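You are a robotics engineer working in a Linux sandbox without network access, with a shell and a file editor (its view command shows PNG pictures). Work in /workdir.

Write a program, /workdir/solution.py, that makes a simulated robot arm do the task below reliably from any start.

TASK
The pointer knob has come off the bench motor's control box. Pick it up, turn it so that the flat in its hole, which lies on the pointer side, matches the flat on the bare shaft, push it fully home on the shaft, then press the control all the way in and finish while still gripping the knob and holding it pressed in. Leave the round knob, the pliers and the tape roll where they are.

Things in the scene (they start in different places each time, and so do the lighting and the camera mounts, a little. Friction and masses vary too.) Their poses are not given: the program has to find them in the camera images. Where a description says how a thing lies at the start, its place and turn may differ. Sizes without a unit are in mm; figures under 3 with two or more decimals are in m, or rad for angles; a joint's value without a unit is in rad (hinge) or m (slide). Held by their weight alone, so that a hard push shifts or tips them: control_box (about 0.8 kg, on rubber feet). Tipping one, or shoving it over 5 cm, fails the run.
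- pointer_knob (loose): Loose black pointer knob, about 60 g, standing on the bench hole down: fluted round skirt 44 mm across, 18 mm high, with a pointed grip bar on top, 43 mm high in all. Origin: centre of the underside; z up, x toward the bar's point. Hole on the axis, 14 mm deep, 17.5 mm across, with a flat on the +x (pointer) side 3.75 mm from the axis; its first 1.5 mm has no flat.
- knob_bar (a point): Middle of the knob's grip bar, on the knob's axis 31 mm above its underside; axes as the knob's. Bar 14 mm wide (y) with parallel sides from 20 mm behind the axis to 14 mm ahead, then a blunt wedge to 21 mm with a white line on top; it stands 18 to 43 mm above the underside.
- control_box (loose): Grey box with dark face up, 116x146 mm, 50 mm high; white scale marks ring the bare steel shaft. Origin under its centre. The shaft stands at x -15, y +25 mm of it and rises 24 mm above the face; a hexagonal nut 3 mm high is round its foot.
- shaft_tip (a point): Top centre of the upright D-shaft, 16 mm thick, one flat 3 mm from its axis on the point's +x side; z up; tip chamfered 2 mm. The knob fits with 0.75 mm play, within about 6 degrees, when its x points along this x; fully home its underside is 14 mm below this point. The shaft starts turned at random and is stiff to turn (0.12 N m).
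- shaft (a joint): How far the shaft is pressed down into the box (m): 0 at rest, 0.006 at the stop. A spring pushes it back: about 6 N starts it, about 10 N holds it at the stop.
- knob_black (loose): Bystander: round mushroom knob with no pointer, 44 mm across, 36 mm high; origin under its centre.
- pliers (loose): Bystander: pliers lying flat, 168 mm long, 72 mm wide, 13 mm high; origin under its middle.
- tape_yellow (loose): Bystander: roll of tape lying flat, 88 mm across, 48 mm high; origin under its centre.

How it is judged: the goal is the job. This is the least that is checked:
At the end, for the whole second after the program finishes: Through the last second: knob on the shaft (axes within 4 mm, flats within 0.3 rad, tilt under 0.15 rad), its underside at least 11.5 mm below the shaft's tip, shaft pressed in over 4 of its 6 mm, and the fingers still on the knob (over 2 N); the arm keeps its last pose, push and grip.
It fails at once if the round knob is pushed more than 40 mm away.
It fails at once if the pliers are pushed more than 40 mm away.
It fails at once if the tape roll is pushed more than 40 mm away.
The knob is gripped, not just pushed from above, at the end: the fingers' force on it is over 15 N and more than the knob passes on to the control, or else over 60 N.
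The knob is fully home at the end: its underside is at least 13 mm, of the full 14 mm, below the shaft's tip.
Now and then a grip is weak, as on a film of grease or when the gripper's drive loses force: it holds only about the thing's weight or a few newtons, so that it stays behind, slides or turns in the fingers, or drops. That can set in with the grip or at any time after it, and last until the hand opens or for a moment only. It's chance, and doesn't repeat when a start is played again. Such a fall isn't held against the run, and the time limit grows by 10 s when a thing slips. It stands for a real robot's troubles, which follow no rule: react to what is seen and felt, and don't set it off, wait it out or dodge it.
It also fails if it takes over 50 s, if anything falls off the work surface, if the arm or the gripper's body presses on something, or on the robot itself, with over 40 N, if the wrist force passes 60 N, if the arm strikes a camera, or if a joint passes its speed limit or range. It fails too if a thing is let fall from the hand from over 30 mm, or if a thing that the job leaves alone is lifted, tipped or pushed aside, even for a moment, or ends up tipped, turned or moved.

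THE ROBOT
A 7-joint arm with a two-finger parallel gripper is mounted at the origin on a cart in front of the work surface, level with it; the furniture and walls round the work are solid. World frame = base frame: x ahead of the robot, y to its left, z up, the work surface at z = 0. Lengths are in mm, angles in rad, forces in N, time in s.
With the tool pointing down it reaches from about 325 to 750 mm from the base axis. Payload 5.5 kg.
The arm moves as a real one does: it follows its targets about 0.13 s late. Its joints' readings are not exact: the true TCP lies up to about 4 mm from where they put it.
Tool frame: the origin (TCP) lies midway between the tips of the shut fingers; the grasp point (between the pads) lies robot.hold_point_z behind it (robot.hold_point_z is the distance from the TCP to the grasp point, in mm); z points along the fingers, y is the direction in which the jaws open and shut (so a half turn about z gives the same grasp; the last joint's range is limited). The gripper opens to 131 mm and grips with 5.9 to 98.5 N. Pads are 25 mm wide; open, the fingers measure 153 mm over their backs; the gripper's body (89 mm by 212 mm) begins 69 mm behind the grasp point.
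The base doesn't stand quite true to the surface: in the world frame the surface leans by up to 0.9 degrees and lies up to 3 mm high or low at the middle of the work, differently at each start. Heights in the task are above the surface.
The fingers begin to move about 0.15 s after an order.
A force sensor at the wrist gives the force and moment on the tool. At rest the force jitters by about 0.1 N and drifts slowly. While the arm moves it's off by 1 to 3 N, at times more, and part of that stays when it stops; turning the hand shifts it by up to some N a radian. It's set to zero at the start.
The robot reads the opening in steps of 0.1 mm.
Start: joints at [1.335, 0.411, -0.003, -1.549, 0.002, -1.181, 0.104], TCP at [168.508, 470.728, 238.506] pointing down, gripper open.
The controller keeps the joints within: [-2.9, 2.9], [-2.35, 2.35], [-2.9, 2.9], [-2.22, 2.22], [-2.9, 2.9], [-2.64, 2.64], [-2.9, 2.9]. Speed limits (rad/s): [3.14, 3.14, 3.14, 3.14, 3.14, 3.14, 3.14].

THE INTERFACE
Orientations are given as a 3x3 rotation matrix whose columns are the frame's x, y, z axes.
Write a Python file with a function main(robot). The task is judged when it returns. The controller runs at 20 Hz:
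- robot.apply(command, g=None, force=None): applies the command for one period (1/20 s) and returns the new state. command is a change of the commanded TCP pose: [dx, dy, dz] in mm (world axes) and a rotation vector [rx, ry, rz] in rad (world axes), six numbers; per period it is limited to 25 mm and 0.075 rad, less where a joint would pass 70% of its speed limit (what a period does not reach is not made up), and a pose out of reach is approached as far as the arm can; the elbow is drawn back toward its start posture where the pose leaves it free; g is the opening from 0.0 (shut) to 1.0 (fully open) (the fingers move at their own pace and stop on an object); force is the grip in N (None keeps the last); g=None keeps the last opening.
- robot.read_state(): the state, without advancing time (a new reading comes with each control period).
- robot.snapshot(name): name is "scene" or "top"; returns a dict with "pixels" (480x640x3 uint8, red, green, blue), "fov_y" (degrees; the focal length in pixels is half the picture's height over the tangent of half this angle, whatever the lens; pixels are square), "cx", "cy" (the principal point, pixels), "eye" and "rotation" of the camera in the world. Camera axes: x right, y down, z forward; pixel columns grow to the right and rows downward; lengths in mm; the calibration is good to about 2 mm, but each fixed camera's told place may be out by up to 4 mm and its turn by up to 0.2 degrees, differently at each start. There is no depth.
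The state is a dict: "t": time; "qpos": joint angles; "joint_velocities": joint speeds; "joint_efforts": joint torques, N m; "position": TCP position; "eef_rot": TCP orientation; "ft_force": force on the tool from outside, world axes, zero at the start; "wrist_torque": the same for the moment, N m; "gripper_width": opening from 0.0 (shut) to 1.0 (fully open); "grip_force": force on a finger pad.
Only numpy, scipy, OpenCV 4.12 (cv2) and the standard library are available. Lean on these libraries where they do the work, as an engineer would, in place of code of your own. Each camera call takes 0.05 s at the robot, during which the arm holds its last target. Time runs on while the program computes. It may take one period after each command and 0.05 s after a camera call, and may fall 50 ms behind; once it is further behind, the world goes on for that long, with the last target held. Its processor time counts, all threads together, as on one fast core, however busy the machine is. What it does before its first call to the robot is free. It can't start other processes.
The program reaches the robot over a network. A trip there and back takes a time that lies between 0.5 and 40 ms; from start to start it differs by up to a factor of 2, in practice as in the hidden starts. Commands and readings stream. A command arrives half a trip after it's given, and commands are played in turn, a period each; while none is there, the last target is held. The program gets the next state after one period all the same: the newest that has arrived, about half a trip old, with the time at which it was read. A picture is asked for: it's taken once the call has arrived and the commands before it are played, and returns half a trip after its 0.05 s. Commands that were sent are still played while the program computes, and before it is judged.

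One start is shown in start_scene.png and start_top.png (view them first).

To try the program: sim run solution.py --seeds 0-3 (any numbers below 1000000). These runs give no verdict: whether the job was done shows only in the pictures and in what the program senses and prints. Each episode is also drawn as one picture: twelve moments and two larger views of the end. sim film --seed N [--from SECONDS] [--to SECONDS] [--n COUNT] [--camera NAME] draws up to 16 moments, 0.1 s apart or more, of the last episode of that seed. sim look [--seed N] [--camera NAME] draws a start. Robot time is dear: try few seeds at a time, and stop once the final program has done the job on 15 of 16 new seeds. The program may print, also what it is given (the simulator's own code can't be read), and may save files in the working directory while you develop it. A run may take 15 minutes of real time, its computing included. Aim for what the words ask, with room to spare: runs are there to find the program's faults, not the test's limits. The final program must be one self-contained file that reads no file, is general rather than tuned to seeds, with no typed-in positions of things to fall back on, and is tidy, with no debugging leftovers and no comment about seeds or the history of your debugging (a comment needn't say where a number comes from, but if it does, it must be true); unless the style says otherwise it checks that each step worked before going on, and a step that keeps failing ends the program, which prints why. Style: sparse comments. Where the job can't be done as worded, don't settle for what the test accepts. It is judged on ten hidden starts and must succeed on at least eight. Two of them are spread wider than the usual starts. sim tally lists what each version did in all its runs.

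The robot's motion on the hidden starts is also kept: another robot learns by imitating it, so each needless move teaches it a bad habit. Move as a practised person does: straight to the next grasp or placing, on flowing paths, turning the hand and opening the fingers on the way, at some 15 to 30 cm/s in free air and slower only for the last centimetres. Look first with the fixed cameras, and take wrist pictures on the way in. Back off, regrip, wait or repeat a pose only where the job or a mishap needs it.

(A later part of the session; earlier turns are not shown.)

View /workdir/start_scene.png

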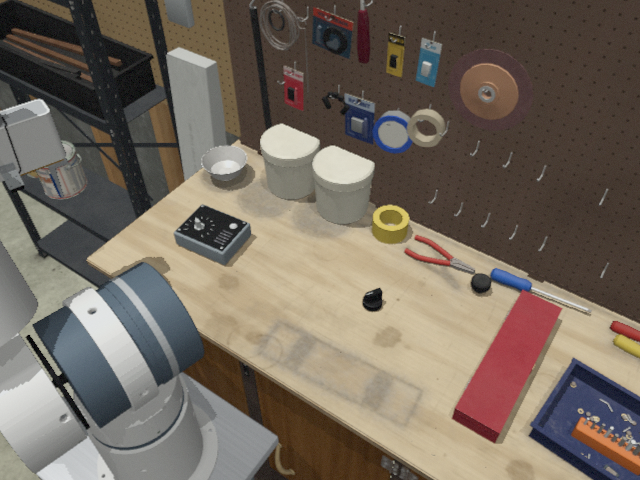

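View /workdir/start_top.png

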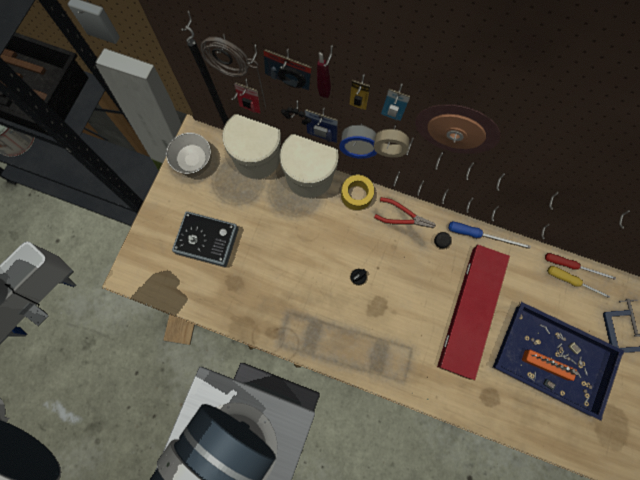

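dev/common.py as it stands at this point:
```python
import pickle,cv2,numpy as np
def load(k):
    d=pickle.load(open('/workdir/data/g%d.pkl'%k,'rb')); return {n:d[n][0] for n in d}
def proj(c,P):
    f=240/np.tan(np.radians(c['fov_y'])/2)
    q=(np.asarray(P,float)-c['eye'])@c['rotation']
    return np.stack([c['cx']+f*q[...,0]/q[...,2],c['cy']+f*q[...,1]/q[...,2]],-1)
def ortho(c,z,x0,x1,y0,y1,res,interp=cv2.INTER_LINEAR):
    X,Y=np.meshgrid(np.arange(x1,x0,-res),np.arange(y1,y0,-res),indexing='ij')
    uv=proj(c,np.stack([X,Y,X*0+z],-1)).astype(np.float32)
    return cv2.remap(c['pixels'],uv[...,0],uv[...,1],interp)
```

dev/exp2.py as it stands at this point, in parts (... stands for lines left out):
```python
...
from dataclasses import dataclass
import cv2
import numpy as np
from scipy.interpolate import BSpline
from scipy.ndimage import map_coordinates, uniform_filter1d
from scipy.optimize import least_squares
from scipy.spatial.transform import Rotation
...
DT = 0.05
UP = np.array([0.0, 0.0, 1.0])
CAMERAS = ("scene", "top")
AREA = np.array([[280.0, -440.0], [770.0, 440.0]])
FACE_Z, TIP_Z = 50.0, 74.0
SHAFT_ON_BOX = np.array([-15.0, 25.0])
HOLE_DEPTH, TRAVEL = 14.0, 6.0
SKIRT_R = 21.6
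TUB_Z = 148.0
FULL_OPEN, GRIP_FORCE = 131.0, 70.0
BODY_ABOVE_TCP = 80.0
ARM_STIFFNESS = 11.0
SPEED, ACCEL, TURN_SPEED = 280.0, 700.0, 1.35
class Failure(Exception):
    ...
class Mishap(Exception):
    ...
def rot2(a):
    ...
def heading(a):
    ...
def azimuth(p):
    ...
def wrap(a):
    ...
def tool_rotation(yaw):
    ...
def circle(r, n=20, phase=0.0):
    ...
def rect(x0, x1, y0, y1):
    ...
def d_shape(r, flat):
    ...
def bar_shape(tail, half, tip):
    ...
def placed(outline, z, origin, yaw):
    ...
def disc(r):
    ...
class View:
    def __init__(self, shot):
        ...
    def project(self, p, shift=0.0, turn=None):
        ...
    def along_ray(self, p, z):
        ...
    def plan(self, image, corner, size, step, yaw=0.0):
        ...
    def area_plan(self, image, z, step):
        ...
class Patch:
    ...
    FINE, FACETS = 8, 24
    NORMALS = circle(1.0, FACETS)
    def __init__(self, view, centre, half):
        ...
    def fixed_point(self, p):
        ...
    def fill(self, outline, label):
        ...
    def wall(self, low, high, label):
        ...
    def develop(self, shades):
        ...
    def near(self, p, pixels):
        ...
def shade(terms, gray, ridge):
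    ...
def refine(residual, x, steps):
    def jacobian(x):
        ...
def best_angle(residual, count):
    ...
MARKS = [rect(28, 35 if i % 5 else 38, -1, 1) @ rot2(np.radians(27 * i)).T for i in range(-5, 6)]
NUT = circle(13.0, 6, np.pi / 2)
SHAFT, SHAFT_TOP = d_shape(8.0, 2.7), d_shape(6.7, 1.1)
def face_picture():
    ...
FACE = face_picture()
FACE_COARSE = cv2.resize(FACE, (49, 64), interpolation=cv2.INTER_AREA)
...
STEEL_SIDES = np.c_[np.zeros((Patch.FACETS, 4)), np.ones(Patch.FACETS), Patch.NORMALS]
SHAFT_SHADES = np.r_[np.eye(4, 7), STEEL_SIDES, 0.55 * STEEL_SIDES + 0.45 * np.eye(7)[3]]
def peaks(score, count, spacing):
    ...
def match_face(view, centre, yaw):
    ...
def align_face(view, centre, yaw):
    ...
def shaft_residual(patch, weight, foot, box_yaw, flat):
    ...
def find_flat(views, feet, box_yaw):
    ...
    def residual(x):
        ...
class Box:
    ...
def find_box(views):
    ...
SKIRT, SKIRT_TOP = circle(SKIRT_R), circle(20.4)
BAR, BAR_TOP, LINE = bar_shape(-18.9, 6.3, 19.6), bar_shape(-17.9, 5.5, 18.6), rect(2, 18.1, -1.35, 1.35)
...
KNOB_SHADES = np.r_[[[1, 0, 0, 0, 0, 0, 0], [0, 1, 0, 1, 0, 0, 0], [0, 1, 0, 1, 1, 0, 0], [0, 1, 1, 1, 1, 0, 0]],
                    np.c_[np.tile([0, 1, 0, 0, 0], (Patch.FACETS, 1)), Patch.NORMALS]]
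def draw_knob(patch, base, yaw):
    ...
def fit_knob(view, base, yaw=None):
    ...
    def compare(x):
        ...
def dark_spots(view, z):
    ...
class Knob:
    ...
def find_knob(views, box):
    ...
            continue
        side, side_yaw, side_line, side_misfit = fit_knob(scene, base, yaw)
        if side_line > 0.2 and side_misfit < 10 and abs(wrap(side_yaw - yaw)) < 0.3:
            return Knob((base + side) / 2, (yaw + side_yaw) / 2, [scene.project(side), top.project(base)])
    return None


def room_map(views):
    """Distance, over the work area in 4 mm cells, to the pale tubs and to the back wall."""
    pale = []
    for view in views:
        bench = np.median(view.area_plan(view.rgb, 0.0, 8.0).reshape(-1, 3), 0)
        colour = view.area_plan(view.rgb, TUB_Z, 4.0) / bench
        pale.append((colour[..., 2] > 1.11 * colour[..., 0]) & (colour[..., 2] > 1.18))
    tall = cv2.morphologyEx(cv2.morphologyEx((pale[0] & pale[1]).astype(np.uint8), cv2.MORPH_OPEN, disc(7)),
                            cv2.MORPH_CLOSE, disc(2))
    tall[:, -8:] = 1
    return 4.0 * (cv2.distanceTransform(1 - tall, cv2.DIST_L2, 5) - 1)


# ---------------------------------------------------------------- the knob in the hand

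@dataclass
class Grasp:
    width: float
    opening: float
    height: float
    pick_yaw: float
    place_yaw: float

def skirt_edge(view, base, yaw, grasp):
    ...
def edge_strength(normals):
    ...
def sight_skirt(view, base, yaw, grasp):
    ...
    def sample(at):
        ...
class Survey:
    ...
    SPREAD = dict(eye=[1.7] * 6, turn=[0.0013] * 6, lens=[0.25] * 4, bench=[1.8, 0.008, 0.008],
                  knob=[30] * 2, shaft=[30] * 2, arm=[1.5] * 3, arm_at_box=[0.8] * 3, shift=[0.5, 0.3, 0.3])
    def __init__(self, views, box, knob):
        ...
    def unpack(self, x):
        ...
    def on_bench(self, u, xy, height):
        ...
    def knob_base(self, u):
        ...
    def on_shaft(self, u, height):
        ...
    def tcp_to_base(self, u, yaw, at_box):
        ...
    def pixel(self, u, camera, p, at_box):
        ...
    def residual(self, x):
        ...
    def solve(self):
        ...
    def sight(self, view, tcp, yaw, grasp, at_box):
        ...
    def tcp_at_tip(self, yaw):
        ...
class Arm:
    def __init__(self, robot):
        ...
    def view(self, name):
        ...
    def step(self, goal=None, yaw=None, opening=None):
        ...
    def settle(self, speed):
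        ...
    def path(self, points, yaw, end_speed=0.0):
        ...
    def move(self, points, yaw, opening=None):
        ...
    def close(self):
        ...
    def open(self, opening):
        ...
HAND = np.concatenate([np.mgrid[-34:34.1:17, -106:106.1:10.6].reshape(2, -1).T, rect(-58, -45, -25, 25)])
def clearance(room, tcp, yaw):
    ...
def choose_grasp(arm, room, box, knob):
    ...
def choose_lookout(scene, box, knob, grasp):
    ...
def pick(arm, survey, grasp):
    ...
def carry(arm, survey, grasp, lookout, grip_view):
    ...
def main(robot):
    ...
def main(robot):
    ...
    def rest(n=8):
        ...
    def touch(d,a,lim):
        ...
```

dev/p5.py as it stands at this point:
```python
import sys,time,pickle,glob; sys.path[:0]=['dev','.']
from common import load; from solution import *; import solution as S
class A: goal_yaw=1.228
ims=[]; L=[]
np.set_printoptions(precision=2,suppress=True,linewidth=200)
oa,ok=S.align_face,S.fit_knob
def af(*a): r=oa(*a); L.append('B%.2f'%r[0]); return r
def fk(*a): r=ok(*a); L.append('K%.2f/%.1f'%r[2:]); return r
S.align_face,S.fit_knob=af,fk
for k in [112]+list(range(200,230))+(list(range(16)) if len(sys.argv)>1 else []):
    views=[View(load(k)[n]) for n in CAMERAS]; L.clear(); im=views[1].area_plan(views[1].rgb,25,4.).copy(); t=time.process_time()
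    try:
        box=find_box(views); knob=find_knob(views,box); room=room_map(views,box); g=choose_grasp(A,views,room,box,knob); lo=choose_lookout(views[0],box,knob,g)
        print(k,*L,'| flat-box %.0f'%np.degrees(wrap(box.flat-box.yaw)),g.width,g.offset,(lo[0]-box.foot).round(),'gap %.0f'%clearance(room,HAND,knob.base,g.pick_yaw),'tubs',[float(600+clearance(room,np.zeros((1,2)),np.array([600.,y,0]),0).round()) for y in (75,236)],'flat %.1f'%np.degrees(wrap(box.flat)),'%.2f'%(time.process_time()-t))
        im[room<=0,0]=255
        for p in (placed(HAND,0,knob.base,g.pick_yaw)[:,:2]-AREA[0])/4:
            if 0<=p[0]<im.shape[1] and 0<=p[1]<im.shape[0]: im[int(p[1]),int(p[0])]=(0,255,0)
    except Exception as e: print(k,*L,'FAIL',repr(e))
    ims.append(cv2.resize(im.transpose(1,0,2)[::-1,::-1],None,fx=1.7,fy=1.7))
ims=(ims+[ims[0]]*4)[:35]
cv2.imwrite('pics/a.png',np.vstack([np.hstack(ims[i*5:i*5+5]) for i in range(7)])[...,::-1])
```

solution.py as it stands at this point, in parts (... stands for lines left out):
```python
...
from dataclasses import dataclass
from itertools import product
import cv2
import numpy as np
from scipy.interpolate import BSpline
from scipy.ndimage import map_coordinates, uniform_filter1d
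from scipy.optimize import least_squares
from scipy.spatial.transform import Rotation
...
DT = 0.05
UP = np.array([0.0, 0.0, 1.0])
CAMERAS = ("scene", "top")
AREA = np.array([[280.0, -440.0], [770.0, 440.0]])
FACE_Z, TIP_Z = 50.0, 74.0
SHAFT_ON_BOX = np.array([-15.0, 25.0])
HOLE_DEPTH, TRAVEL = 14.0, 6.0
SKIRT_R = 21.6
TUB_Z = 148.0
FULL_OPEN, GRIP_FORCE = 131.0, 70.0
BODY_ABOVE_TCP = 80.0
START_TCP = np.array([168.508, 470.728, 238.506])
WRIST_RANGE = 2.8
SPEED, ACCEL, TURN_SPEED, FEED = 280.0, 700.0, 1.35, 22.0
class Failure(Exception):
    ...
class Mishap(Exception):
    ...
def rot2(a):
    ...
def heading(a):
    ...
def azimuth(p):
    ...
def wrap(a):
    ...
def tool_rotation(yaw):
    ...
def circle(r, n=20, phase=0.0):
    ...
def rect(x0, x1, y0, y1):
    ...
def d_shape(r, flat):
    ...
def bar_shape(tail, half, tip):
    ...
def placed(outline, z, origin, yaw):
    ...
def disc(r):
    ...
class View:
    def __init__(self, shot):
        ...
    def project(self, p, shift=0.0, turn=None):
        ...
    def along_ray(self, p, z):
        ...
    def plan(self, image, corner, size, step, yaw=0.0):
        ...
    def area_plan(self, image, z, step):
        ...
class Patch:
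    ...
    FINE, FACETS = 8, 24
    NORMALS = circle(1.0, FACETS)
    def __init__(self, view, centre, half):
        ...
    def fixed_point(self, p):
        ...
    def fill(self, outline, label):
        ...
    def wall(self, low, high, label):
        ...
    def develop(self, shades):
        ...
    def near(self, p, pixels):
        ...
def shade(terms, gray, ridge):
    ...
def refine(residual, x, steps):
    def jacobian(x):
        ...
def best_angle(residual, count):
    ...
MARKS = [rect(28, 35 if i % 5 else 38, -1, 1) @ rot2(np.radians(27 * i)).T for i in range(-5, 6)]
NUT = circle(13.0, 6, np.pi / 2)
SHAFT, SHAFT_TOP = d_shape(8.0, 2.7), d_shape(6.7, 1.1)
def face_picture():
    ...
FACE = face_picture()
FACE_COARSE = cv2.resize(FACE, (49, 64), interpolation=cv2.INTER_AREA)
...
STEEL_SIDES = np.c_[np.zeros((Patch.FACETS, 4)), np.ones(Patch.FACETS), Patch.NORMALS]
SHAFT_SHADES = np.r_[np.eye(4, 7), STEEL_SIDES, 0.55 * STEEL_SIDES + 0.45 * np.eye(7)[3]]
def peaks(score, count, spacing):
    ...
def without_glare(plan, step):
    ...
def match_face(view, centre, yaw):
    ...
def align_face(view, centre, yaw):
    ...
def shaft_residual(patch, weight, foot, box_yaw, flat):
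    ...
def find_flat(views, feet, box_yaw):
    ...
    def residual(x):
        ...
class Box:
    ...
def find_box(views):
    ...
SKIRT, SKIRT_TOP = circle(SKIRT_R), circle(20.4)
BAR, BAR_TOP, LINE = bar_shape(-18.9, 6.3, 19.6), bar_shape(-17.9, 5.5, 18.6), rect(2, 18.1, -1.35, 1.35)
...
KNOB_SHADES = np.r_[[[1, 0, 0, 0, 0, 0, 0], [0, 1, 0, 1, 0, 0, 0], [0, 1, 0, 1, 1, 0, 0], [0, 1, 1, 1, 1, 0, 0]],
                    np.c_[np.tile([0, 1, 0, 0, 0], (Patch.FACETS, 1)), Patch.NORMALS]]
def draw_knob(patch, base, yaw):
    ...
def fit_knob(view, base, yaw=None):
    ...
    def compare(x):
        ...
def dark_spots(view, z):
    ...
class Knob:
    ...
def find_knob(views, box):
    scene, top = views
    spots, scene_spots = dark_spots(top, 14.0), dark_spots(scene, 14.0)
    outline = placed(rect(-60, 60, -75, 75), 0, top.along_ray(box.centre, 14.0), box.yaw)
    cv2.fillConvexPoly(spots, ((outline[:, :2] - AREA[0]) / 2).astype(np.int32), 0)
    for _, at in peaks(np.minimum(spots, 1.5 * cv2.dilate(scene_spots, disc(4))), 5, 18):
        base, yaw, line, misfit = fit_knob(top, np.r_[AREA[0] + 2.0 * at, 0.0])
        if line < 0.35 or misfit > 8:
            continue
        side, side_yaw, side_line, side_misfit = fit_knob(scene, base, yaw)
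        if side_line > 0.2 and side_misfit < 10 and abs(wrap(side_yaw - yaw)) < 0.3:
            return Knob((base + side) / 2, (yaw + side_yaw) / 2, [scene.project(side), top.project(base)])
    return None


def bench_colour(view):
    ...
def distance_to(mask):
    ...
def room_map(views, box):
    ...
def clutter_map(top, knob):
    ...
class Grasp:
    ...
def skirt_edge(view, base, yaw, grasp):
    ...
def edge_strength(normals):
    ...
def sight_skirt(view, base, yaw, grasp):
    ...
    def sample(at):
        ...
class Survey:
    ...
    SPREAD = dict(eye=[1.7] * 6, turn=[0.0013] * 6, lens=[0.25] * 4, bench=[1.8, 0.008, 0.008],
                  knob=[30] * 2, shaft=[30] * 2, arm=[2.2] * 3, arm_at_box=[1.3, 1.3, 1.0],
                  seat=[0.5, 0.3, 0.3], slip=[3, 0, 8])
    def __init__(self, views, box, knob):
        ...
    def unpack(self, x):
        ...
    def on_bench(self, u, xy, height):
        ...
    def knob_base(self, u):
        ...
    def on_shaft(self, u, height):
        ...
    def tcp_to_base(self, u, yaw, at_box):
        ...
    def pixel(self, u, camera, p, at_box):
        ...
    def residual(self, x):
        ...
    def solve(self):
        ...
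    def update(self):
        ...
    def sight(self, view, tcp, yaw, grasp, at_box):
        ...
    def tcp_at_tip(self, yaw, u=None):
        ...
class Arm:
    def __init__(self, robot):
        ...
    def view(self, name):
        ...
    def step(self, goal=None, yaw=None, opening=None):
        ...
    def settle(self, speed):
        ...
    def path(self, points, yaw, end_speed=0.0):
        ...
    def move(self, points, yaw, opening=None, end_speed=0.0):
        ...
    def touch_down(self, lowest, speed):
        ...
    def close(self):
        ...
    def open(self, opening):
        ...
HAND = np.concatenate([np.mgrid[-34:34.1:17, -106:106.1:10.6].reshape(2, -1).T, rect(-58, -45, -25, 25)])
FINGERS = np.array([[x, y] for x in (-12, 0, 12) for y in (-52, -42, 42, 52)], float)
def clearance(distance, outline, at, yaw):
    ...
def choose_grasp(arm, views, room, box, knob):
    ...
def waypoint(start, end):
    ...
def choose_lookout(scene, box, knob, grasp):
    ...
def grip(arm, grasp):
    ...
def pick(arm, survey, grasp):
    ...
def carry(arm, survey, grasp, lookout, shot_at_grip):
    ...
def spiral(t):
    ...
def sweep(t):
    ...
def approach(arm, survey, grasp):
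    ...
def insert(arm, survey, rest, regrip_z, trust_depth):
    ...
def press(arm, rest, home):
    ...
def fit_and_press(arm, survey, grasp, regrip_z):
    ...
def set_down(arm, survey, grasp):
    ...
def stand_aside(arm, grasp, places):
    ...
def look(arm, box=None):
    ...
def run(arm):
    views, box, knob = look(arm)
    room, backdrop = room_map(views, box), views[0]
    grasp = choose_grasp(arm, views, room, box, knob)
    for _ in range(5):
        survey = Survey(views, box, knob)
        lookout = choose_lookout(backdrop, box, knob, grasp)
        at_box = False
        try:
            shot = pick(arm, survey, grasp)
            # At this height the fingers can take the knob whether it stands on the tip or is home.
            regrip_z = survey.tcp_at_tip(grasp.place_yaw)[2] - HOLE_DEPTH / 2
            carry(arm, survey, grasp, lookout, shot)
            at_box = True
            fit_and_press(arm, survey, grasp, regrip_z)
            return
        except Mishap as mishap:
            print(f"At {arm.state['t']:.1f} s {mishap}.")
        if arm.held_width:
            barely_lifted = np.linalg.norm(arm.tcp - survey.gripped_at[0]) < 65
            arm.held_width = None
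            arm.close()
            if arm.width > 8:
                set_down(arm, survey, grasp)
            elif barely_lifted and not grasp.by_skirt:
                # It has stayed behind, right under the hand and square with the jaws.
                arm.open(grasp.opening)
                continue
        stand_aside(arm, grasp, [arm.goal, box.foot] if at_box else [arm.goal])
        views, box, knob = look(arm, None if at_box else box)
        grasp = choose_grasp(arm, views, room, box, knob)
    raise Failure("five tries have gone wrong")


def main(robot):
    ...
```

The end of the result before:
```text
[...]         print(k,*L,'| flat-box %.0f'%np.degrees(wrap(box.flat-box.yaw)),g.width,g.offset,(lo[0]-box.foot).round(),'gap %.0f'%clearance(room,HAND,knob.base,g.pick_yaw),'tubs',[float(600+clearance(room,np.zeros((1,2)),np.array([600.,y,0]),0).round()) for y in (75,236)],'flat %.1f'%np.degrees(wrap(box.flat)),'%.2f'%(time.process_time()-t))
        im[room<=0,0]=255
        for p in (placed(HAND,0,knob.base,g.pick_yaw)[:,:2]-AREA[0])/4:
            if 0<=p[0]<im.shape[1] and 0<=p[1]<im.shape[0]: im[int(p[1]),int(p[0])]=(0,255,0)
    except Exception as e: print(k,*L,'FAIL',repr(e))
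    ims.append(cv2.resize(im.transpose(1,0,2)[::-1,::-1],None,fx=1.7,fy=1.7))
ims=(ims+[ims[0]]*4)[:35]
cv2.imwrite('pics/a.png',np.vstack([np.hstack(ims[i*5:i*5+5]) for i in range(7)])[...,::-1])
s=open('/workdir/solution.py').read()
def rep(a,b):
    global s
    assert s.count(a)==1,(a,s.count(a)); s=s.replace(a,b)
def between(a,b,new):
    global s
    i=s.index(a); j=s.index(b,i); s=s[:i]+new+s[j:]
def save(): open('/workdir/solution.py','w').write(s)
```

```bash
cd /workdir; sed -n 372,640p solution.py
```

```bash
cd /workdir; cat > dev/s205.py <<'E'
import sys; sys.path[:0]=['dev','.']
from common import load; from solution import *
ims=[]
for k in (205,10):
    d=load(k); ims.append(np.hstack([d[n]['pixels'] for n in CAMERAS]))
cv2.imwrite('pics/b.png',np.vstack(ims)[...,::-1])
E
python3 dev/s205.py
```

View /workdir/pics/b.png

```text
        side, side_yaw, side_line, side_misfit = fit_knob(scene, base, yaw)
        if side_line > 0.2 and side_misfit < 10 and abs(wrap(side_yaw - yaw)) < 0.3:
            return Knob((base + side) / 2, (yaw + side_yaw) / 2, [scene.project(side), top.project(base)])
    return None


def bench_colour(view):
    return np.median(view.area_plan(view.rgb, 0.0, 8.0).reshape(-1, 3), 0)


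def distance_to(mask):
    """Over the work area, in 4 mm cells."""
    return 4.0 * (cv2.distanceTransform(1 - mask, cv2.DIST_L2, 5) - 1)


def room_map(views, box):
    """Distance to the tall, pale tubs and to the back wall with its hooks."""
    walls, lids = True, True
    for view, z in product(views, (60.0, TUB_Z)):
        colour = cv2.blur(view.area_plan(view.rgb, z, 4.0), (3, 3)) / bench_colour(view)
        pale = colour[..., 2] > 1.14 * colour[..., 0]
        walls = walls & pale
        if z == TUB_Z:
            lids = lids & pale & (colour[..., 2] > 1.18)
    outline = (placed(rect(-65, 65, -80, 80), 0, box.centre, box.yaw)[:, :2] - AREA[0]) / 4
    tall = cv2.fillConvexPoly((walls | lids).astype(np.uint8), outline.astype(np.int32), 0)
    tall = cv2.morphologyEx(tall, cv2.MORPH_OPEN, disc(8))
    tall[:, -8:] = 1
    return distance_to(tall)


def clutter_map(top, knob):
    """Distance to whatever else lies on the bench: it is much darker, redder or yellower than the wood."""
    colour = top.area_plan(top.rgb, 25.0, 4.0) / bench_colour(top)
    odd = (colour.max(2) < 0.42) | (colour[..., 1:].min(2) < 0.7 * colour[..., 0])
    odd = cv2.morphologyEx(odd.astype(np.uint8), cv2.MORPH_OPEN, np.ones((2, 2), np.uint8))
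    return distance_to(cv2.circle(odd, tuple(((knob.base[:2] - AREA[0]) / 4).astype(int).tolist()), 10, 0, -1))


# ---------------------------------------------------------------- the knob in the hand

@dataclass
class Grasp:
    width: float
    opening: float
    height: float
    offset: float
    pick_yaw: float
    place_yaw: float

    by_skirt = property(lambda self: self.width > 20)


def skirt_edge(view, base, yaw, grasp):
    """Pixels and outward normals along the part of the skirt's outline that the hand leaves in view."""
    toward = azimuth(view.eye - base)
    rim = [base + SKIRT_R * heading(toward + a) for a in np.radians(np.arange(-90, 91, 6))]
    rise = np.arange(3.0, 15.0, 2.5)[:, None] * UP
    back = [base + SKIRT_R * heading(toward + a) + 15 * UP for a in np.radians(np.arange(96, 140, 6))]
    front = [base + SKIRT_R * heading(toward - a) + 15 * UP for a in np.radians(np.arange(138, 95, -6))]
    points = np.r_[front, rim[0] + rise[::-1], rim, rim[-1] + rise, back]
    pixels = view.project(points)
    normals = np.gradient(pixels, axis=0) @ [[0, 1], [-1, 0]]
    normals /= np.linalg.norm(normals, axis=1, keepdims=True)
    normals *= np.sign((normals * (pixels - pixels.mean(0))).sum())

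    half = grasp.width / 2
    blocks = [(rect(-34, 34, -106, 106), 85, 190), (rect(-58, 0, -16, 16), 80, 100),
              (rect(-12.5, 12.5, half, half + 10), 0, 80), (rect(-12.5, 12.5, -half - 10, -half), 0, 80)]
    seen = np.ones(len(points), bool)
    for outline, low, high in blocks:
        corners = np.concatenate([placed(outline + [grasp.offset, 0], grasp.height + z, base, yaw)
                                  for z in (low, high)])
        hull = cv2.convexHull(view.project(corners).astype(np.float32))
        seen &= [cv2.pointPolygonTest(hull, tuple(p), True) < -2.0 for p in pixels]
    return pixels[seen], normals[seen]


def edge_strength(normals):
    return np.linalg.eigvalsh(normals.T @ normals)[0]


def sight_skirt(view, base, yaw, grasp):
    """Where the held knob's base is in the picture, and the root of that place's information."""
    pixels, normals = skirt_edge(view, base, yaw, grasp)
    if edge_strength(normals) < 2:
        return None

    def sample(at):
        return map_coordinates(view.gray, [at[..., 1], at[..., 0]], order=1, mode="nearest")

    shifts = np.mgrid[-9:9.1:0.5, -10:12.1:0.5].reshape(2, -1).T
    at = pixels + shifts[:, None]
    inside = np.maximum(sample(at - 1.2 * normals), sample(at - 2.5 * normals))
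    contrast = np.clip(np.log((sample(at + 1.2 * normals) + 10) / (inside + 10)), 0, 0.6)
    shift = shifts[contrast.mean(1).argmax()]

    across = np.linspace(-2, 2, 17)
    for _ in range(2):
        profile = sample((pixels + shift)[:, None] + across[:, None] * normals[:, None])
        dark, light = profile[:, :2].mean(1), profile[:, -2:].mean(1)
        good = (light > 1.25 * dark + 6) & (dark < 1.3 * np.percentile(dark, 30) + 10)
        if good.mean() < 0.6 or edge_strength(normals[good]) < 1.3:
            return None
        lit = np.clip((profile[good] - dark[good, None]) / (light - dark)[good, None], 0, 1)
        offset = (0.5 - lit.mean(1)) * 4.25
        shift = shift + least_squares(lambda s: normals[good] @ s - offset, np.zeros(2),
                                      loss="soft_l1", f_scale=0.3).x
    covariance = 0.5 ** 2 * np.linalg.inv(normals[good].T @ normals[good]) + 0.12 ** 2 * np.eye(2)
    return view.project(base) + shift, np.linalg.cholesky(np.linalg.inv(covariance)).T


class Survey:
    """Joint estimate of the bench, the knob, the shaft and the errors of cameras and arm."""
    SPREAD = dict(eye=[1.7] * 6, turn=[0.0013] * 6, lens=[0.25] * 4, bench=[1.8, 0.008, 0.008],
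                  knob=[30] * 2, shaft=[30] * 2, arm=[2.2] * 3, arm_at_box=[1.3, 1.3, 1.0],
                  seat=[0.5, 0.3, 0.3], slip=[3, 0, 8])

    def __init__(self, views, box, knob):
        self.views, self.box, self.knob = views, box, knob
        self.scale = np.concatenate(list(self.SPREAD.values()))
        self.cuts = np.cumsum([len(s) for s in self.SPREAD.values()])[:-1]
        self.x = np.zeros(len(self.scale))
        self.gripped_at, self.sightings, self.touch, self.slipped = None, [], None, False
        self.solve()

    def unpack(self, x):
        return dict(zip(self.SPREAD, np.split(x * self.scale, self.cuts)))

    def on_bench(self, u, xy, height):
        z = u["bench"] @ np.r_[1, xy - AREA.mean(0)]
        return np.r_[xy, z] + height * np.r_[-u["bench"][1:], 1]

    def knob_base(self, u):
        return self.on_bench(u, self.knob.base[:2] + u["knob"], 0)

    def on_shaft(self, u, height):
        return self.on_bench(u, self.box.foot[:2] + u["shaft"], height)

    def tcp_to_base(self, u, yaw, at_box):
        """From the TCP as read to the held knob's true base. The jaws centre the knob one way only."""
        tcp, grip_yaw = self.gripped_at
        lag = self.knob_base(u) - tcp - u["arm"]
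        in_hand = np.array([lag @ heading(grip_yaw), 0, -lag[2]]) + u["seat"] + at_box * self.slipped * u["slip"]
        return u["arm"] + at_box * u["arm_at_box"] + tool_rotation(yaw) @ in_hand

    def pixel(self, u, camera, p, at_box):
        own = slice(3 * camera, 3 * camera + 3)
        return (self.views[camera].project(p, u["eye"][own], u["turn"][own])
                + at_box * u["lens"][2 * camera:2 * camera + 2])

    def residual(self, x):
        u = self.unpack(x)
        parts = [x]
        for camera in (0, 1):
            parts.append((self.pixel(u, camera, self.knob_base(u), False) - self.knob.pixels[camera]) / 0.2)
            parts.append((self.pixel(u, camera, self.on_shaft(u, FACE_Z), True) - self.box.pixels[camera]) / 0.15)
        for tcp, yaw, at_box, pixel, weight in self.sightings:
            parts.append(weight @ (self.pixel(u, 0, tcp + self.tcp_to_base(u, yaw, at_box), at_box) - pixel))
        if self.touch:
            tcp, yaw = self.touch
            parts.append([(self.tcp_at_tip(yaw, u)[2] - tcp[2] - 0.7) / 0.9])
        return np.concatenate(parts)

    def solve(self):
        fit = least_squares(self.residual, self.x, method="lm", ftol=1e-2, max_nfev=100)
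        self.x, self.misfit = fit.x, 2 * fit.cost
        self.u = self.unpack(self.x)

    def update(self):
        """Solve again; what only a slip in the fingers can explain is put down to one."""
        before = self.misfit
        self.solve()
        if self.misfit > before + 20 and not self.slipped:
            self.slipped = True
            self.solve()

    def sight(self, view, tcp, yaw, grasp, at_box):
        found = sight_skirt(view, tcp + self.tcp_to_base(self.u, yaw, at_box), yaw, grasp)
        if found:
            self.sightings.append((tcp, yaw, at_box, *found))

    def tcp_at_tip(self, yaw, u=None):
        u = u or self.u
        return self.on_shaft(u, TIP_Z) - self.tcp_to_base(u, yaw, True)


# ---------------------------------------------------------------- the arm

class Arm:
    def __init__(self, robot):
        self.robot = robot
        self.state = robot.read_state()
        # The controller's target begins at the nominal start, which the first reading misses by a little.
        self.goal = START_TCP if np.linalg.norm(START_TCP - self.tcp) < 15 else self.tcp
        self.goal_rot = np.array(self.state["eef_rot"])
        self.goal_yaw = self.yaw
        self.held_width, self.weak_periods = None, 0

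    tcp = property(lambda self: np.array(self.state["position"]))
    yaw = property(lambda self: azimuth(self.state["eef_rot"][:, 0]))
    force = property(lambda self: np.array(self.state["ft_force"]))
    load = property(lambda self: np.r_[self.force, self.state["wrist_torque"][2]])
    firm = property(lambda self: self.weak_periods < 4)
    width = property(lambda self: self.state["gripper_width"] * FULL_OPEN)

    def view(self, name):
        """A picture, and the hand's place and yaw when it was taken."""
        before = self.tcp
        view = View(self.robot.snapshot(name))
        self.state = self.robot.read_state()
        return view, (before + self.tcp) / 2, self.yaw

    def step(self, goal=None, yaw=None, opening=None):
        shift = np.zeros(3) if goal is None else goal - self.goal
        shift = shift * 18 / max(np.linalg.norm(shift), 18)
        yaw = self.goal_yaw if yaw is None else yaw
        rotation = tool_rotation(yaw)
        turn = Rotation.from_matrix(rotation @ self.goal_rot.T).as_rotvec()
        self.state = self.robot.apply(np.r_[shift, turn],
                                      None if opening is None else opening / FULL_OPEN, GRIP_FORCE)
        self.goal, self.goal_rot, self.goal_yaw = self.goal + shift, rotation, yaw
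        self.weak_periods = 0 if self.state["grip_force"] > GRIP_FORCE / 2 else self.weak_periods + 1
        if self.held_width and self.width < self.held_width - 5:
            raise Mishap("the knob slipped out of the fingers")

    def settle(self, speed):
        for _ in range(12):
            before = self.tcp
            self.step()
            if np.linalg.norm(self.tcp - before) < speed * DT:
                break

    def path(self, points, yaw, end_speed=0.0):
        """Poses, a period apart, along a spline guided by the points. The hand turns only up high."""
        points = np.array([self.goal, *points])
        k = min(2, len(points) - 1)
        knots = np.r_[np.zeros(k), np.linspace(0, 1, len(points) - k + 1), np.ones(k)]
        p = BSpline(knots, points, k)(np.linspace(0, 1, 200))
        ds = np.linalg.norm(np.diff(p, axis=0), axis=1) + 1e-6
        s = np.r_[0, np.cumsum(ds)]
        free = ds * (np.clip((p[1:, 2] + BODY_ABOVE_TCP - TUB_Z) / 30, 0, 1) + 1e-4)
        yaws = self.goal_yaw + (yaw - self.goal_yaw) * np.r_[0, np.cumsum(free)] / free.sum()
        wrist = np.abs(np.diff(np.unwrap(azimuth(p.T)) - yaws))
        middle = s[1:] - ds / 2
        speed = np.minimum(np.sqrt(2 * ACCEL * middle), np.sqrt(ACCEL * (s[-1] - middle) + end_speed ** 2))
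        dt = np.max([ds / np.minimum(speed, SPEED), np.abs(np.diff(yaws)) / TURN_SPEED, wrist / 1.9], 0)
        t = np.r_[0, np.cumsum(dt)]
        ticks = np.arange(-1, np.ceil(t[-1] / DT) + 3) * DT
        poses = np.column_stack([np.interp(ticks, t, c) for c in np.c_[p, yaws].T])
        poses[:, 2] -= end_speed * np.clip(ticks - t[-1], 0, None)
        return uniform_filter1d(poses, 5, axis=0, mode="nearest")

    def move(self, points, yaw, opening=None, end_speed=0.0):
        limit = np.linalg.norm(self.force) + 12
        for pose in self.path(points, yaw, end_speed):
            self.step(pose[:3], pose[3], opening)
            if np.linalg.norm(self.force) > limit:
                clear = self.tcp + 5 * UP
                for _ in range(3):
                    self.step(clear)
                raise Mishap("the hand bumped into something")

    def touch_down(self, lowest, speed):
        self.settle(20)
        rest = self.force[2]
        while self.force[2] - rest < 3.5 and self.tcp[2] > lowest:
            self.step(self.goal - speed * DT * UP)
        self.step(np.r_[self.goal[:2], self.tcp[2]])
```

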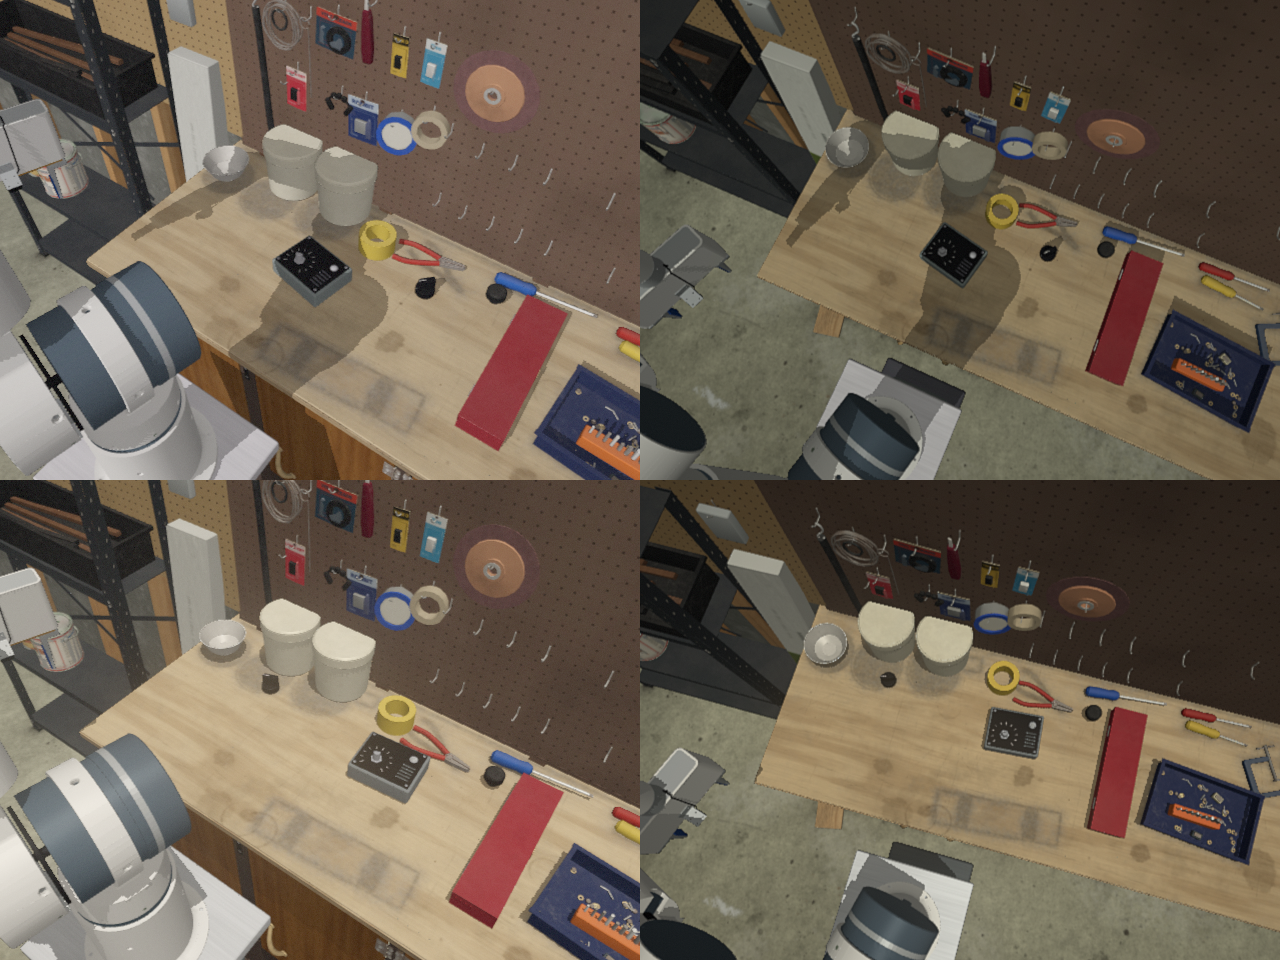

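```bash
cd /workdir; cat > dev/p6.py <<'E'
import sys; sys.path[:0]=['dev','.']
from common import load; from solution import *
def rm(views,zs,th):
    walls=True; lids=True
    for view,z in product(views,zs):
        c=cv2.blur(view.area_plan(view.rgb,z,4.0),(3,3))/bench_colour(view)
        walls=walls&(c[...,2]>th*c[...,0])
    for view in views:
        c=view.area_plan(view.rgb,TUB_Z,4.0)/bench_colour(view)
        lids=lids&(c[...,2]>1.11*c[...,0])&(c[...,2]>1.18)
    o=lambda m:cv2.morphologyEx(m.astype(np.uint8),cv2.MORPH_OPEN,disc(7))
    return o(walls),o(lids)
ims=[]
for k in [112]+list(range(200,230))+list(range(16)):
    views=[View(load(k)[n]) for n in CAMERAS]
    w,l=rm(views,(5.,TUB_Z),1.11)
    f=lambda m:[float(600+clearance(distance_to(m),np.zeros((1,2)),np.array([600.,y,0]),0).round()) if m.any() else None for y in (75,236)]
    print(k,f(w),f(l))
    im=views[1].area_plan(views[1].rgb,25,4.).copy(); im[w>0,0]=255; im[l>0,2]=255
    ims.append(cv2.resize(im.transpose(1,0,2)[::-1,::-1],None,fx=1.3,fy=1.3))
ims=(ims+[ims[0]]*4)[:48]
cv2.imwrite('pics/a.png',np.vstack([np.hstack(ims[i*6:i*6+6]) for i in range(8)])[...,::-1])
E
python3 dev/p6.py
```

View /workdir/pics/a.png

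```text
112 [660.0, 664.0] [656.0, 656.0]
200 [672.0, 672.0] [660.0, 660.0]
201 [664.0, 668.0] [656.0, 660.0]
202 [656.0, 660.0] [660.0, 660.0]
203 [676.0, 676.0] [664.0, 664.0]
204 [668.0, 668.0] [660.0, 660.0]
205 [664.0, 667.0] [776.0, 722.0]
206 [664.0, 664.0] [656.0, 656.0]
207 [672.0, 676.0] [664.0, 668.0]
208 [672.0, 672.0] [664.0, 664.0]
209 [660.0, 660.0] [656.0, 656.0]
210 [675.0, 664.0] [656.0, 656.0]
211 [660.0, 660.0] [656.0, 656.0]
212 [668.0, 668.0] [660.0, 660.0]
213 [664.0, 664.0] [656.0, 656.0]
214 [668.0, 672.0] [656.0, 660.0]
215 [672.0, 672.0] [664.0, 664.0]
216 [668.0, 668.0] [664.0, 664.0]
217 [664.0, 664.0] [660.0, 660.0]
218 [664.0, 664.0] [660.0, 660.0]
219 [660.0, 660.0] [656.0, 656.0]
220 [672.0, 672.0] [664.0, 669.0]
221 [648.0, 666.0] [664.0, 664.0]
222 [664.0, 668.0] [664.0, 660.0]
223 [662.0, 668.0] [660.0, 660.0]
224 [660.0, 660.0] [660.0, 656.0]
225 [664.0, 668.0] [656.0, 656.0]
226 [668.0, 672.0] [664.0, 668.0]
227 [656.0, 660.0] [652.0, 656.0]
228 [664.0, 664.0] [660.0, 664.0]
229 [672.0, 672.0] [664.0, 664.0]
0 [664.0, 661.0] [664.0, 664.0]
1 [664.0, 668.0] [660.0, 660.0]
2 [664.0, 664.0] [664.0, 664.0]
3 [648.0, 664.0] [656.0, 656.0]
4 [664.0, 664.0] [656.0, 656.0]
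5 [672.0, 672.0] [656.0, 660.0]
6 [672.0, 672.0] [664.0, 664.0]
7 [672.0, 672.0] [660.0, 660.0]
8 [676.0, 676.0] [664.0, 664.0]
9 [664.0, 664.0] [664.0, 664.0]
10 [672.0, 672.0] [664.0, 664.0]
11 [656.0, 656.0] [652.0, 653.0]
12 [676.0, 668.0] [660.0, 660.0]
13 [648.0, 662.0] [660.0, 664.0]
14 [664.0, 664.0] [656.0, 656.0]
15 [668.0, 668.0] [656.0, 660.0]
```

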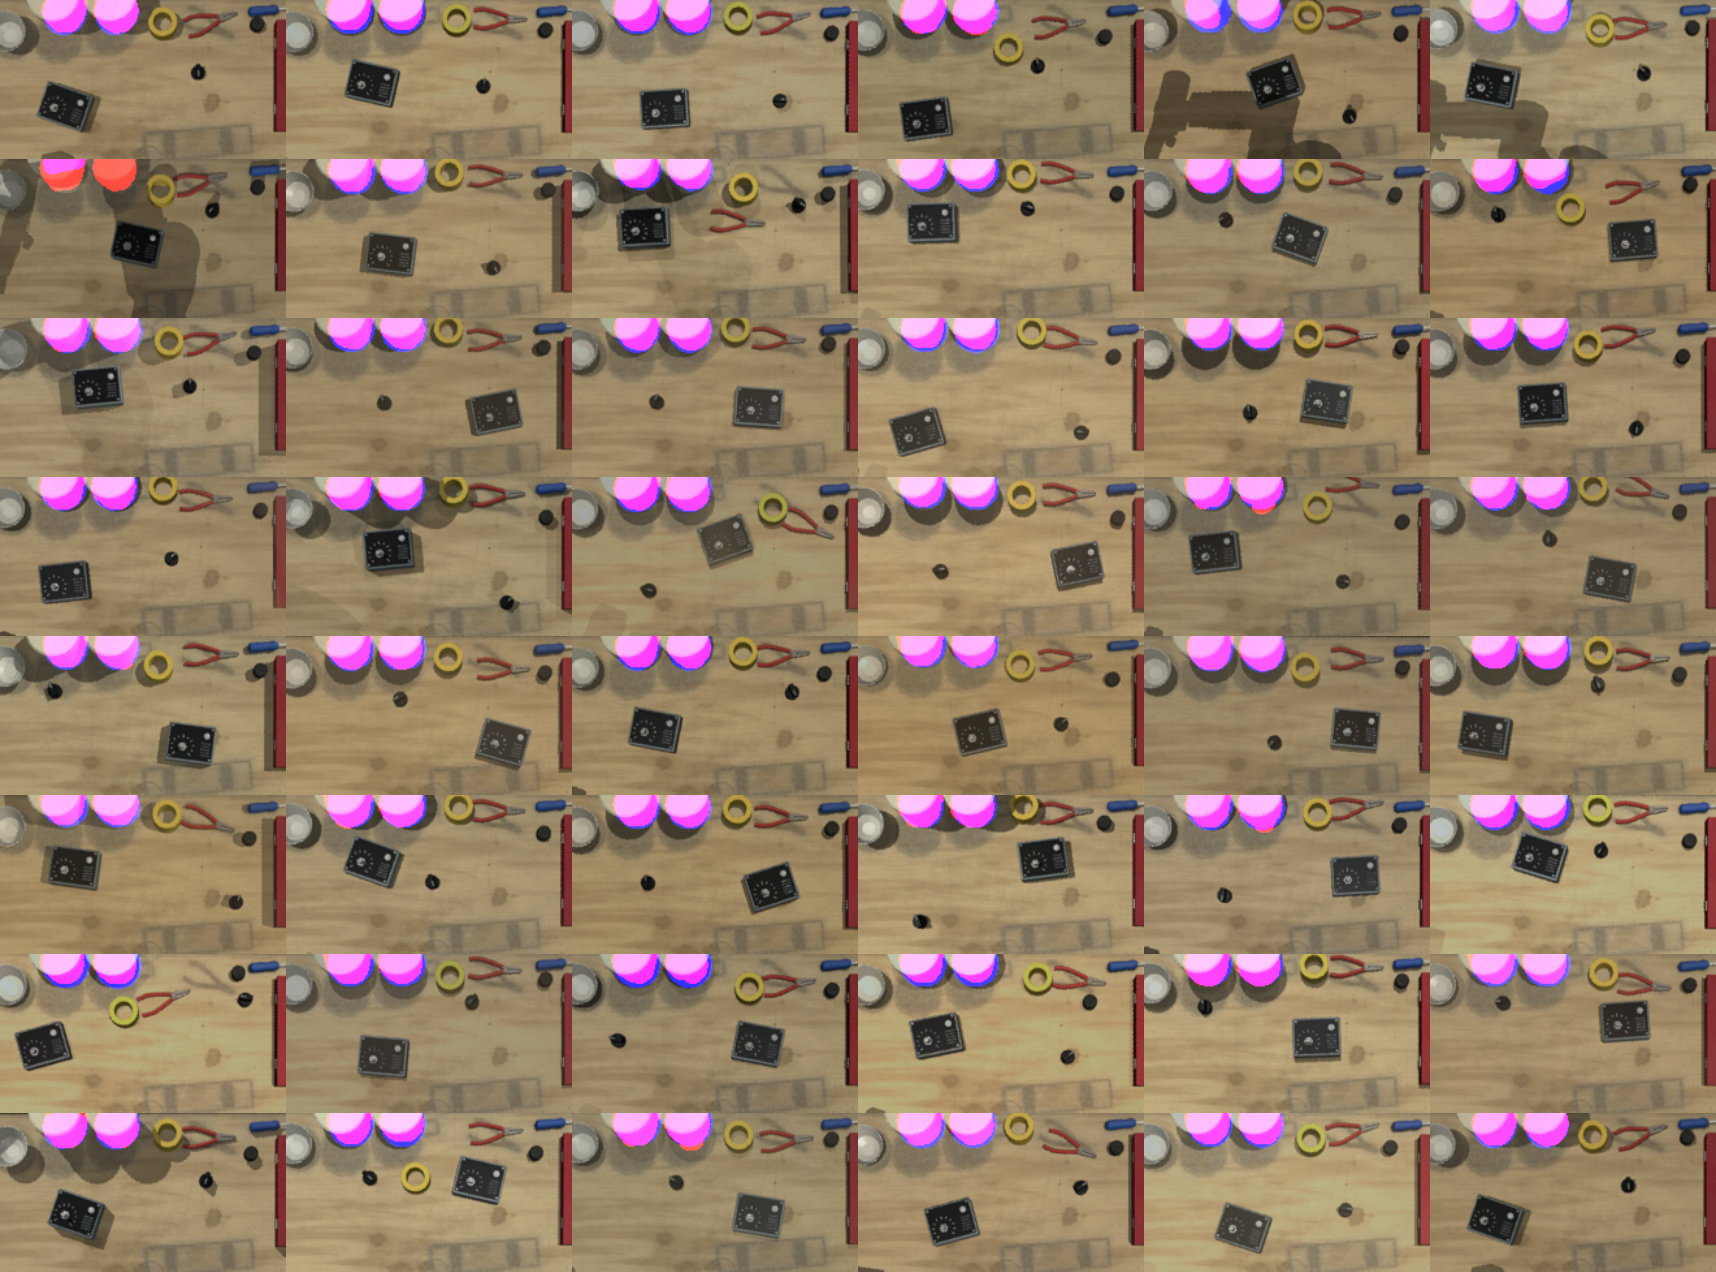

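```bash
cd /workdir; cat > dev/e.py <<'E'
exec(open('dev/ed.py').read())
between('def room_map','def clutter_map','''def room_map(views):
    """Distance to the tall, pale tubs and to the back wall with its hooks.

    A tub shows by its bright lid or, in shadow, by being pale from foot to lid.
    """
    lids, bodies = True, True
    for view in views:
        foot, lid = (view.area_plan(view.rgb, z, 4.0) / bench_colour(view) for z in (0.0, TUB_Z))
        lids = lids & (lid[..., 2] > 1.11 * lid[..., 0]) & (lid[..., 2] > 1.18)
        for colour in (cv2.blur(foot, (3, 3)), cv2.blur(lid, (3, 3))):
            bodies = bodies & (colour[..., 2] > 1.13 * colour[..., 0])
    tall = cv2.morphologyEx((lids | bodies).astype(np.uint8), cv2.MORPH_OPEN, disc(7))
    tall = cv2.morphologyEx(tall, cv2.MORPH_CLOSE, disc(2))
    tall[:, -8:] = 1
    return distance_to(tall)


''')
rep('room_map(views, box), views[0]','room_map(views), views[0]')
rep('misfit > 8','misfit > 12')
rep('side_misfit < 10','side_misfit < 14')
save()
E
python3 dev/e.py; sed -i 's/room_map(views,box)/room_map(views)/' dev/p5.py; OMP_NUM_THREADS=1 python3 dev/p5.py all; awk 'length>120' solution.py
```

```text
112 B0.87 B0.92 K1.13/3.2 K1.14/2.8 | flat-box 8 14.0 0 [ 0.  0. 94.] gap 142 tubs [656.0, 656.0] flat -11.1 0.25
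200 B0.91 B0.92 K0.70/1.0 K1.04/2.0 | flat-box -5 14.0 0 [  0.   0. 109.] gap 157 tubs [660.0, 660.0] flat -18.4 0.23
201 B0.93 B0.95 K0.73/1.0 K0.94/2.3 | flat-box 17 14.0 0 [  0.   0. 124.] gap 165 tubs [656.0, 660.0] flat 20.5 0.24
202 B0.90 B0.91 K0.84/1.2 K0.99/2.7 | flat-box 14 14.0 0 [  0.   0. 124.] gap 106 tubs [660.0, 660.0] flat 21.6 0.27
203 B0.91 B0.90 K1.32/2.9 K1.01/4.8 | flat-box 3 14.0 0 [ 0.  0. 69.] gap 238 tubs [664.0, 664.0] flat 22.8 0.25
204 B0.92 B0.91 K0.94/2.6 K1.08/3.2 | flat-box 23 14.0 0 [  0.   0. 109.] gap 85 tubs [660.0, 660.0] flat 11.4 0.26
205 B0.92 B0.89 K1.24/1.7 K1.13/2.1 | flat-box 27 14.0 0 [  0.   0. 124.] gap 21 tubs [672.0, 672.0] flat 13.9 0.25
206 B0.93 B0.91 K0.89/2.3 K0.88/2.0 | flat-box 22 14.0 0 [  0.   0. 109.] gap 221 tubs [656.0, 656.0] flat 15.2 0.22
207 B0.93 B0.93 K1.19/3.2 K1.36/2.6 | flat-box 26 41.0 0 [ 0.  0. 69.] gap 53 tubs [664.0, 668.0] flat 29.1 0.24
208 B0.91 B0.90 K1.15/0.9 K0.97/1.3 | flat-box -19 41.0 0 [  0.   0. 124.] gap 20 tubs [664.0, 660.0] flat -17.3 0.24
209 B0.93 B0.95 K0.92/1.4 K1.19/2.4 | flat-box -8 41.0 0 [ 6. 19. 94.] gap 15 tubs [656.0, 656.0] flat -27.9 0.24
210 B0.94 B0.95 K1.03/1.4 K1.34/1.8 | flat-box 6 14.0 0 [15. 58. 94.] gap 20 tubs [656.0, 656.0] flat 11.1 0.24
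211 B0.91 B0.89 K1.14/1.3 K0.89/0.9 | flat-box 5 14.0 0 [  0.   0. 124.] gap 104 tubs [656.0, 656.0] flat 10.2 0.23
212 B0.91 B0.90 K0.00/9.8 K0.61/1.0 K0.83/0.9 | flat-box 14 14.0 0 [ 9. 59. 94.] gap 111 tubs [660.0, 660.0] flat 25.0 0.26
213 B0.93 B0.95 K0.71/0.8 K1.05/2.1 | flat-box -28 14.0 0 [ 4. 40. 79.] gap 67 tubs [656.0, 656.0] flat -32.4 0.23
214 B0.92 B0.93 K0.00/3.8 K0.70/1.1 K1.05/3.6 | flat-box 11 14.0 0 [  0.   0. 124.] gap 212 tubs [656.0, 660.0] flat 27.3 0.30
215 B0.92 B0.91 K0.79/2.6 K0.98/2.8 | flat-box 10 14.0 0 [-6. 60. 64.] gap 147 tubs [664.0, 664.0] flat 1.0 0.22
216 B0.93 B0.94 K1.12/2.2 K0.94/3.0 | flat-box -26 14.0 0 [  0.   0. 124.] gap 240 tubs [664.0, 664.0] flat -22.2 0.23
217 B0.90 B0.90 K0.92/1.6 K1.03/2.0 | flat-box -29 14.0 0 [  0.   0. 124.] gap 96 tubs [660.0, 660.0] flat -23.0 0.22
218 B0.92 B0.91 K1.03/1.8 K1.52/6.0 | flat-box -6 14.0 0 [  0.   0. 124.] gap 252 tubs [660.0, 660.0] flat -0.1 0.24
219 B0.93 B0.94 K0.00/5.5 K0.76/1.0 K0.71/1.1 | flat-box -17 14.0 0 [  0.   0. 124.] gap 131 tubs [656.0, 656.0] flat 2.1 0.29
220 B0.93 B0.93 K1.00/2.2 K1.08/2.6 | flat-box 18 14.0 0 [ 1. 60. 94.] gap 84 tubs [664.0, 668.0] flat 28.5 0.22
221 B0.91 B0.94 K0.02/2.2 K0.84/0.6 K1.15/2.4 | flat-box 6 14.0 0 [  0.   0. 124.] gap 169 tubs [664.0, 664.0] flat 13.0 0.28
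222 B0.91 B0.94 K0.04/4.2 K0.83/0.9 K1.24/2.2 | flat-box 3 14.0 0 [ 0.  0. 69.] gap 22 tubs [664.0, 660.0] flat -8.3 0.28
223 B0.92 B0.91 K1.68/2.4 K1.76/4.6 | flat-box 13 41.0 0 [16. 36. 79.] gap 25 tubs [660.0, 660.0] flat 5.2 0.24
224 B0.92 B0.92 K0.05/3.1 K0.76/1.4 K1.45/3.6 | flat-box -25 41.0 0 [27. 54. 64.] gap 36 tubs [660.0, 656.0] flat -40.5 0.30
225 B0.89 B0.90 K1.02/1.2 K1.05/2.8 | flat-box 24 14.0 0 [  0.   0. 109.] gap 58 tubs [656.0, 656.0] flat 13.4 0.23
226 B0.92 B0.93 K0.00/4.6 K0.66/1.1 K1.16/1.8 | flat-box 7 14.0 0 [ 0.  0. 69.] gap 129 tubs [664.0, 668.0] flat 19.4 0.28
227 B0.92 B0.92 K0.75/0.9 K1.04/2.7 | flat-box -19 14.0 0 [-7. 60. 64.] gap 113 tubs [652.0, 656.0] flat -24.8 0.23
228 B0.91 B0.94 K0.00/8.2 K0.70/3.1 K1.09/4.4 | flat-box 22 14.0 0 [ 0.  0. 94.] gap 46 tubs [660.0, 664.0] flat 13.1 0.28
229 B0.92 B0.93 K0.93/0.8 K1.00/1.5 | flat-box 21 14.0 0 [  0.   0. 109.] gap 214 tubs [664.0, 664.0] flat 13.1 0.23
0 B0.94 B0.93 K0.97/1.6 K0.85/2.1 | flat-box 21 14.0 0 [ 0.  0. 94.] gap 120 tubs [664.0, 661.0] flat 1.0 0.25
1 B0.91 B0.89 K0.69/1.9 K1.00/2.4 | flat-box -30 14.0 0 [ 6. 60. 94.] gap 122 tubs [660.0, 660.0] flat -12.0 0.24
2 B0.93 B0.92 K0.77/6.9 K1.00/3.1 | flat-box 13 14.0 0 [  0.   0. 124.] gap 221 tubs [664.0, 664.0] flat 20.6 0.24
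3 B0.93 B0.91 K0.17/5.3 K0.98/1.6 K1.03/2.3 | flat-box -24 14.0 0 [-6. 60. 79.] gap 139 tubs [656.0, 656.0] flat -21.0 0.27
4 B0.91 B0.92 K0.90/0.7 K0.83/0.8 | flat-box 5 14.0 0 [  0.   0. 109.] gap 26 tubs [649.0, 656.0] flat -11.5 0.23
5 B0.92 B0.94 K0.84/1.7 K0.85/3.1 | flat-box 0 41.0 0 [ 10. -39. 124.] gap 40 tubs [656.0, 660.0] flat 15.9 0.23
6 B0.93 B0.95 K0.53/1.0 K0.82/1.4 | flat-box -24 14.0 0 [  0.   0. 124.] gap 12 tubs [664.0, 664.0] flat -29.3 0.22
7 B0.92 B0.93 K0.80/1.0 K0.76/0.6 | flat-box -2 14.0 0 [ 3. 40. 79.] gap 58 tubs [660.0, 660.0] flat -13.7 0.24
8 B0.94 B0.94 K0.77/1.0 K0.83/1.3 | flat-box -6 14.0 0 [  0.   0. 124.] gap 173 tubs [664.0, 664.0] flat 5.7 0.24
9 B0.93 B0.95 K1.05/3.1 K1.67/4.4 | flat-box -4 14.0 0 [20. 57. 79.] gap 27 tubs [664.0, 664.0] flat -2.5 0.23
10 B0.93 B0.91 K0.00/6.5 K1.06/0.6 K0.92/0.8 | flat-box 19 41.0 0 [13. 59. 79.] gap 6 tubs [664.0, 664.0] flat 22.7 0.27
11 B0.91 B0.91 K1.30/2.0 K1.18/3.2 | flat-box 2 14.0 0 [ 0.  0. 94.] gap 106 tubs [652.0, 653.0] flat -17.0 0.23
12 B0.92 B0.94 K0.02/6.0 K1.07/1.0 K0.84/1.0 | flat-box 22 14.0 0 [ 2. 40. 79.] gap 10 tubs [660.0, 660.0] flat 9.4 0.29
13 B0.92 B0.93 K0.83/0.8 K1.06/1.7 | flat-box 27 41.0 0 [27. 54. 64.] gap 27 tubs [660.0, 664.0] flat 17.4 0.23
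14 B0.94 B0.93 K1.12/2.4 K0.82/1.1 | flat-box 21 14.0 0 [  0.   0. 124.] gap 80 tubs [656.0, 656.0] flat 36.0 0.25
15 B0.92 B0.96 K0.00/3.9 K0.48/1.2 K0.92/3.6 | flat-box 29 14.0 0 [ 0.  0. 94.] gap 152 tubs [656.0, 660.0] flat 10.8 0.30
```

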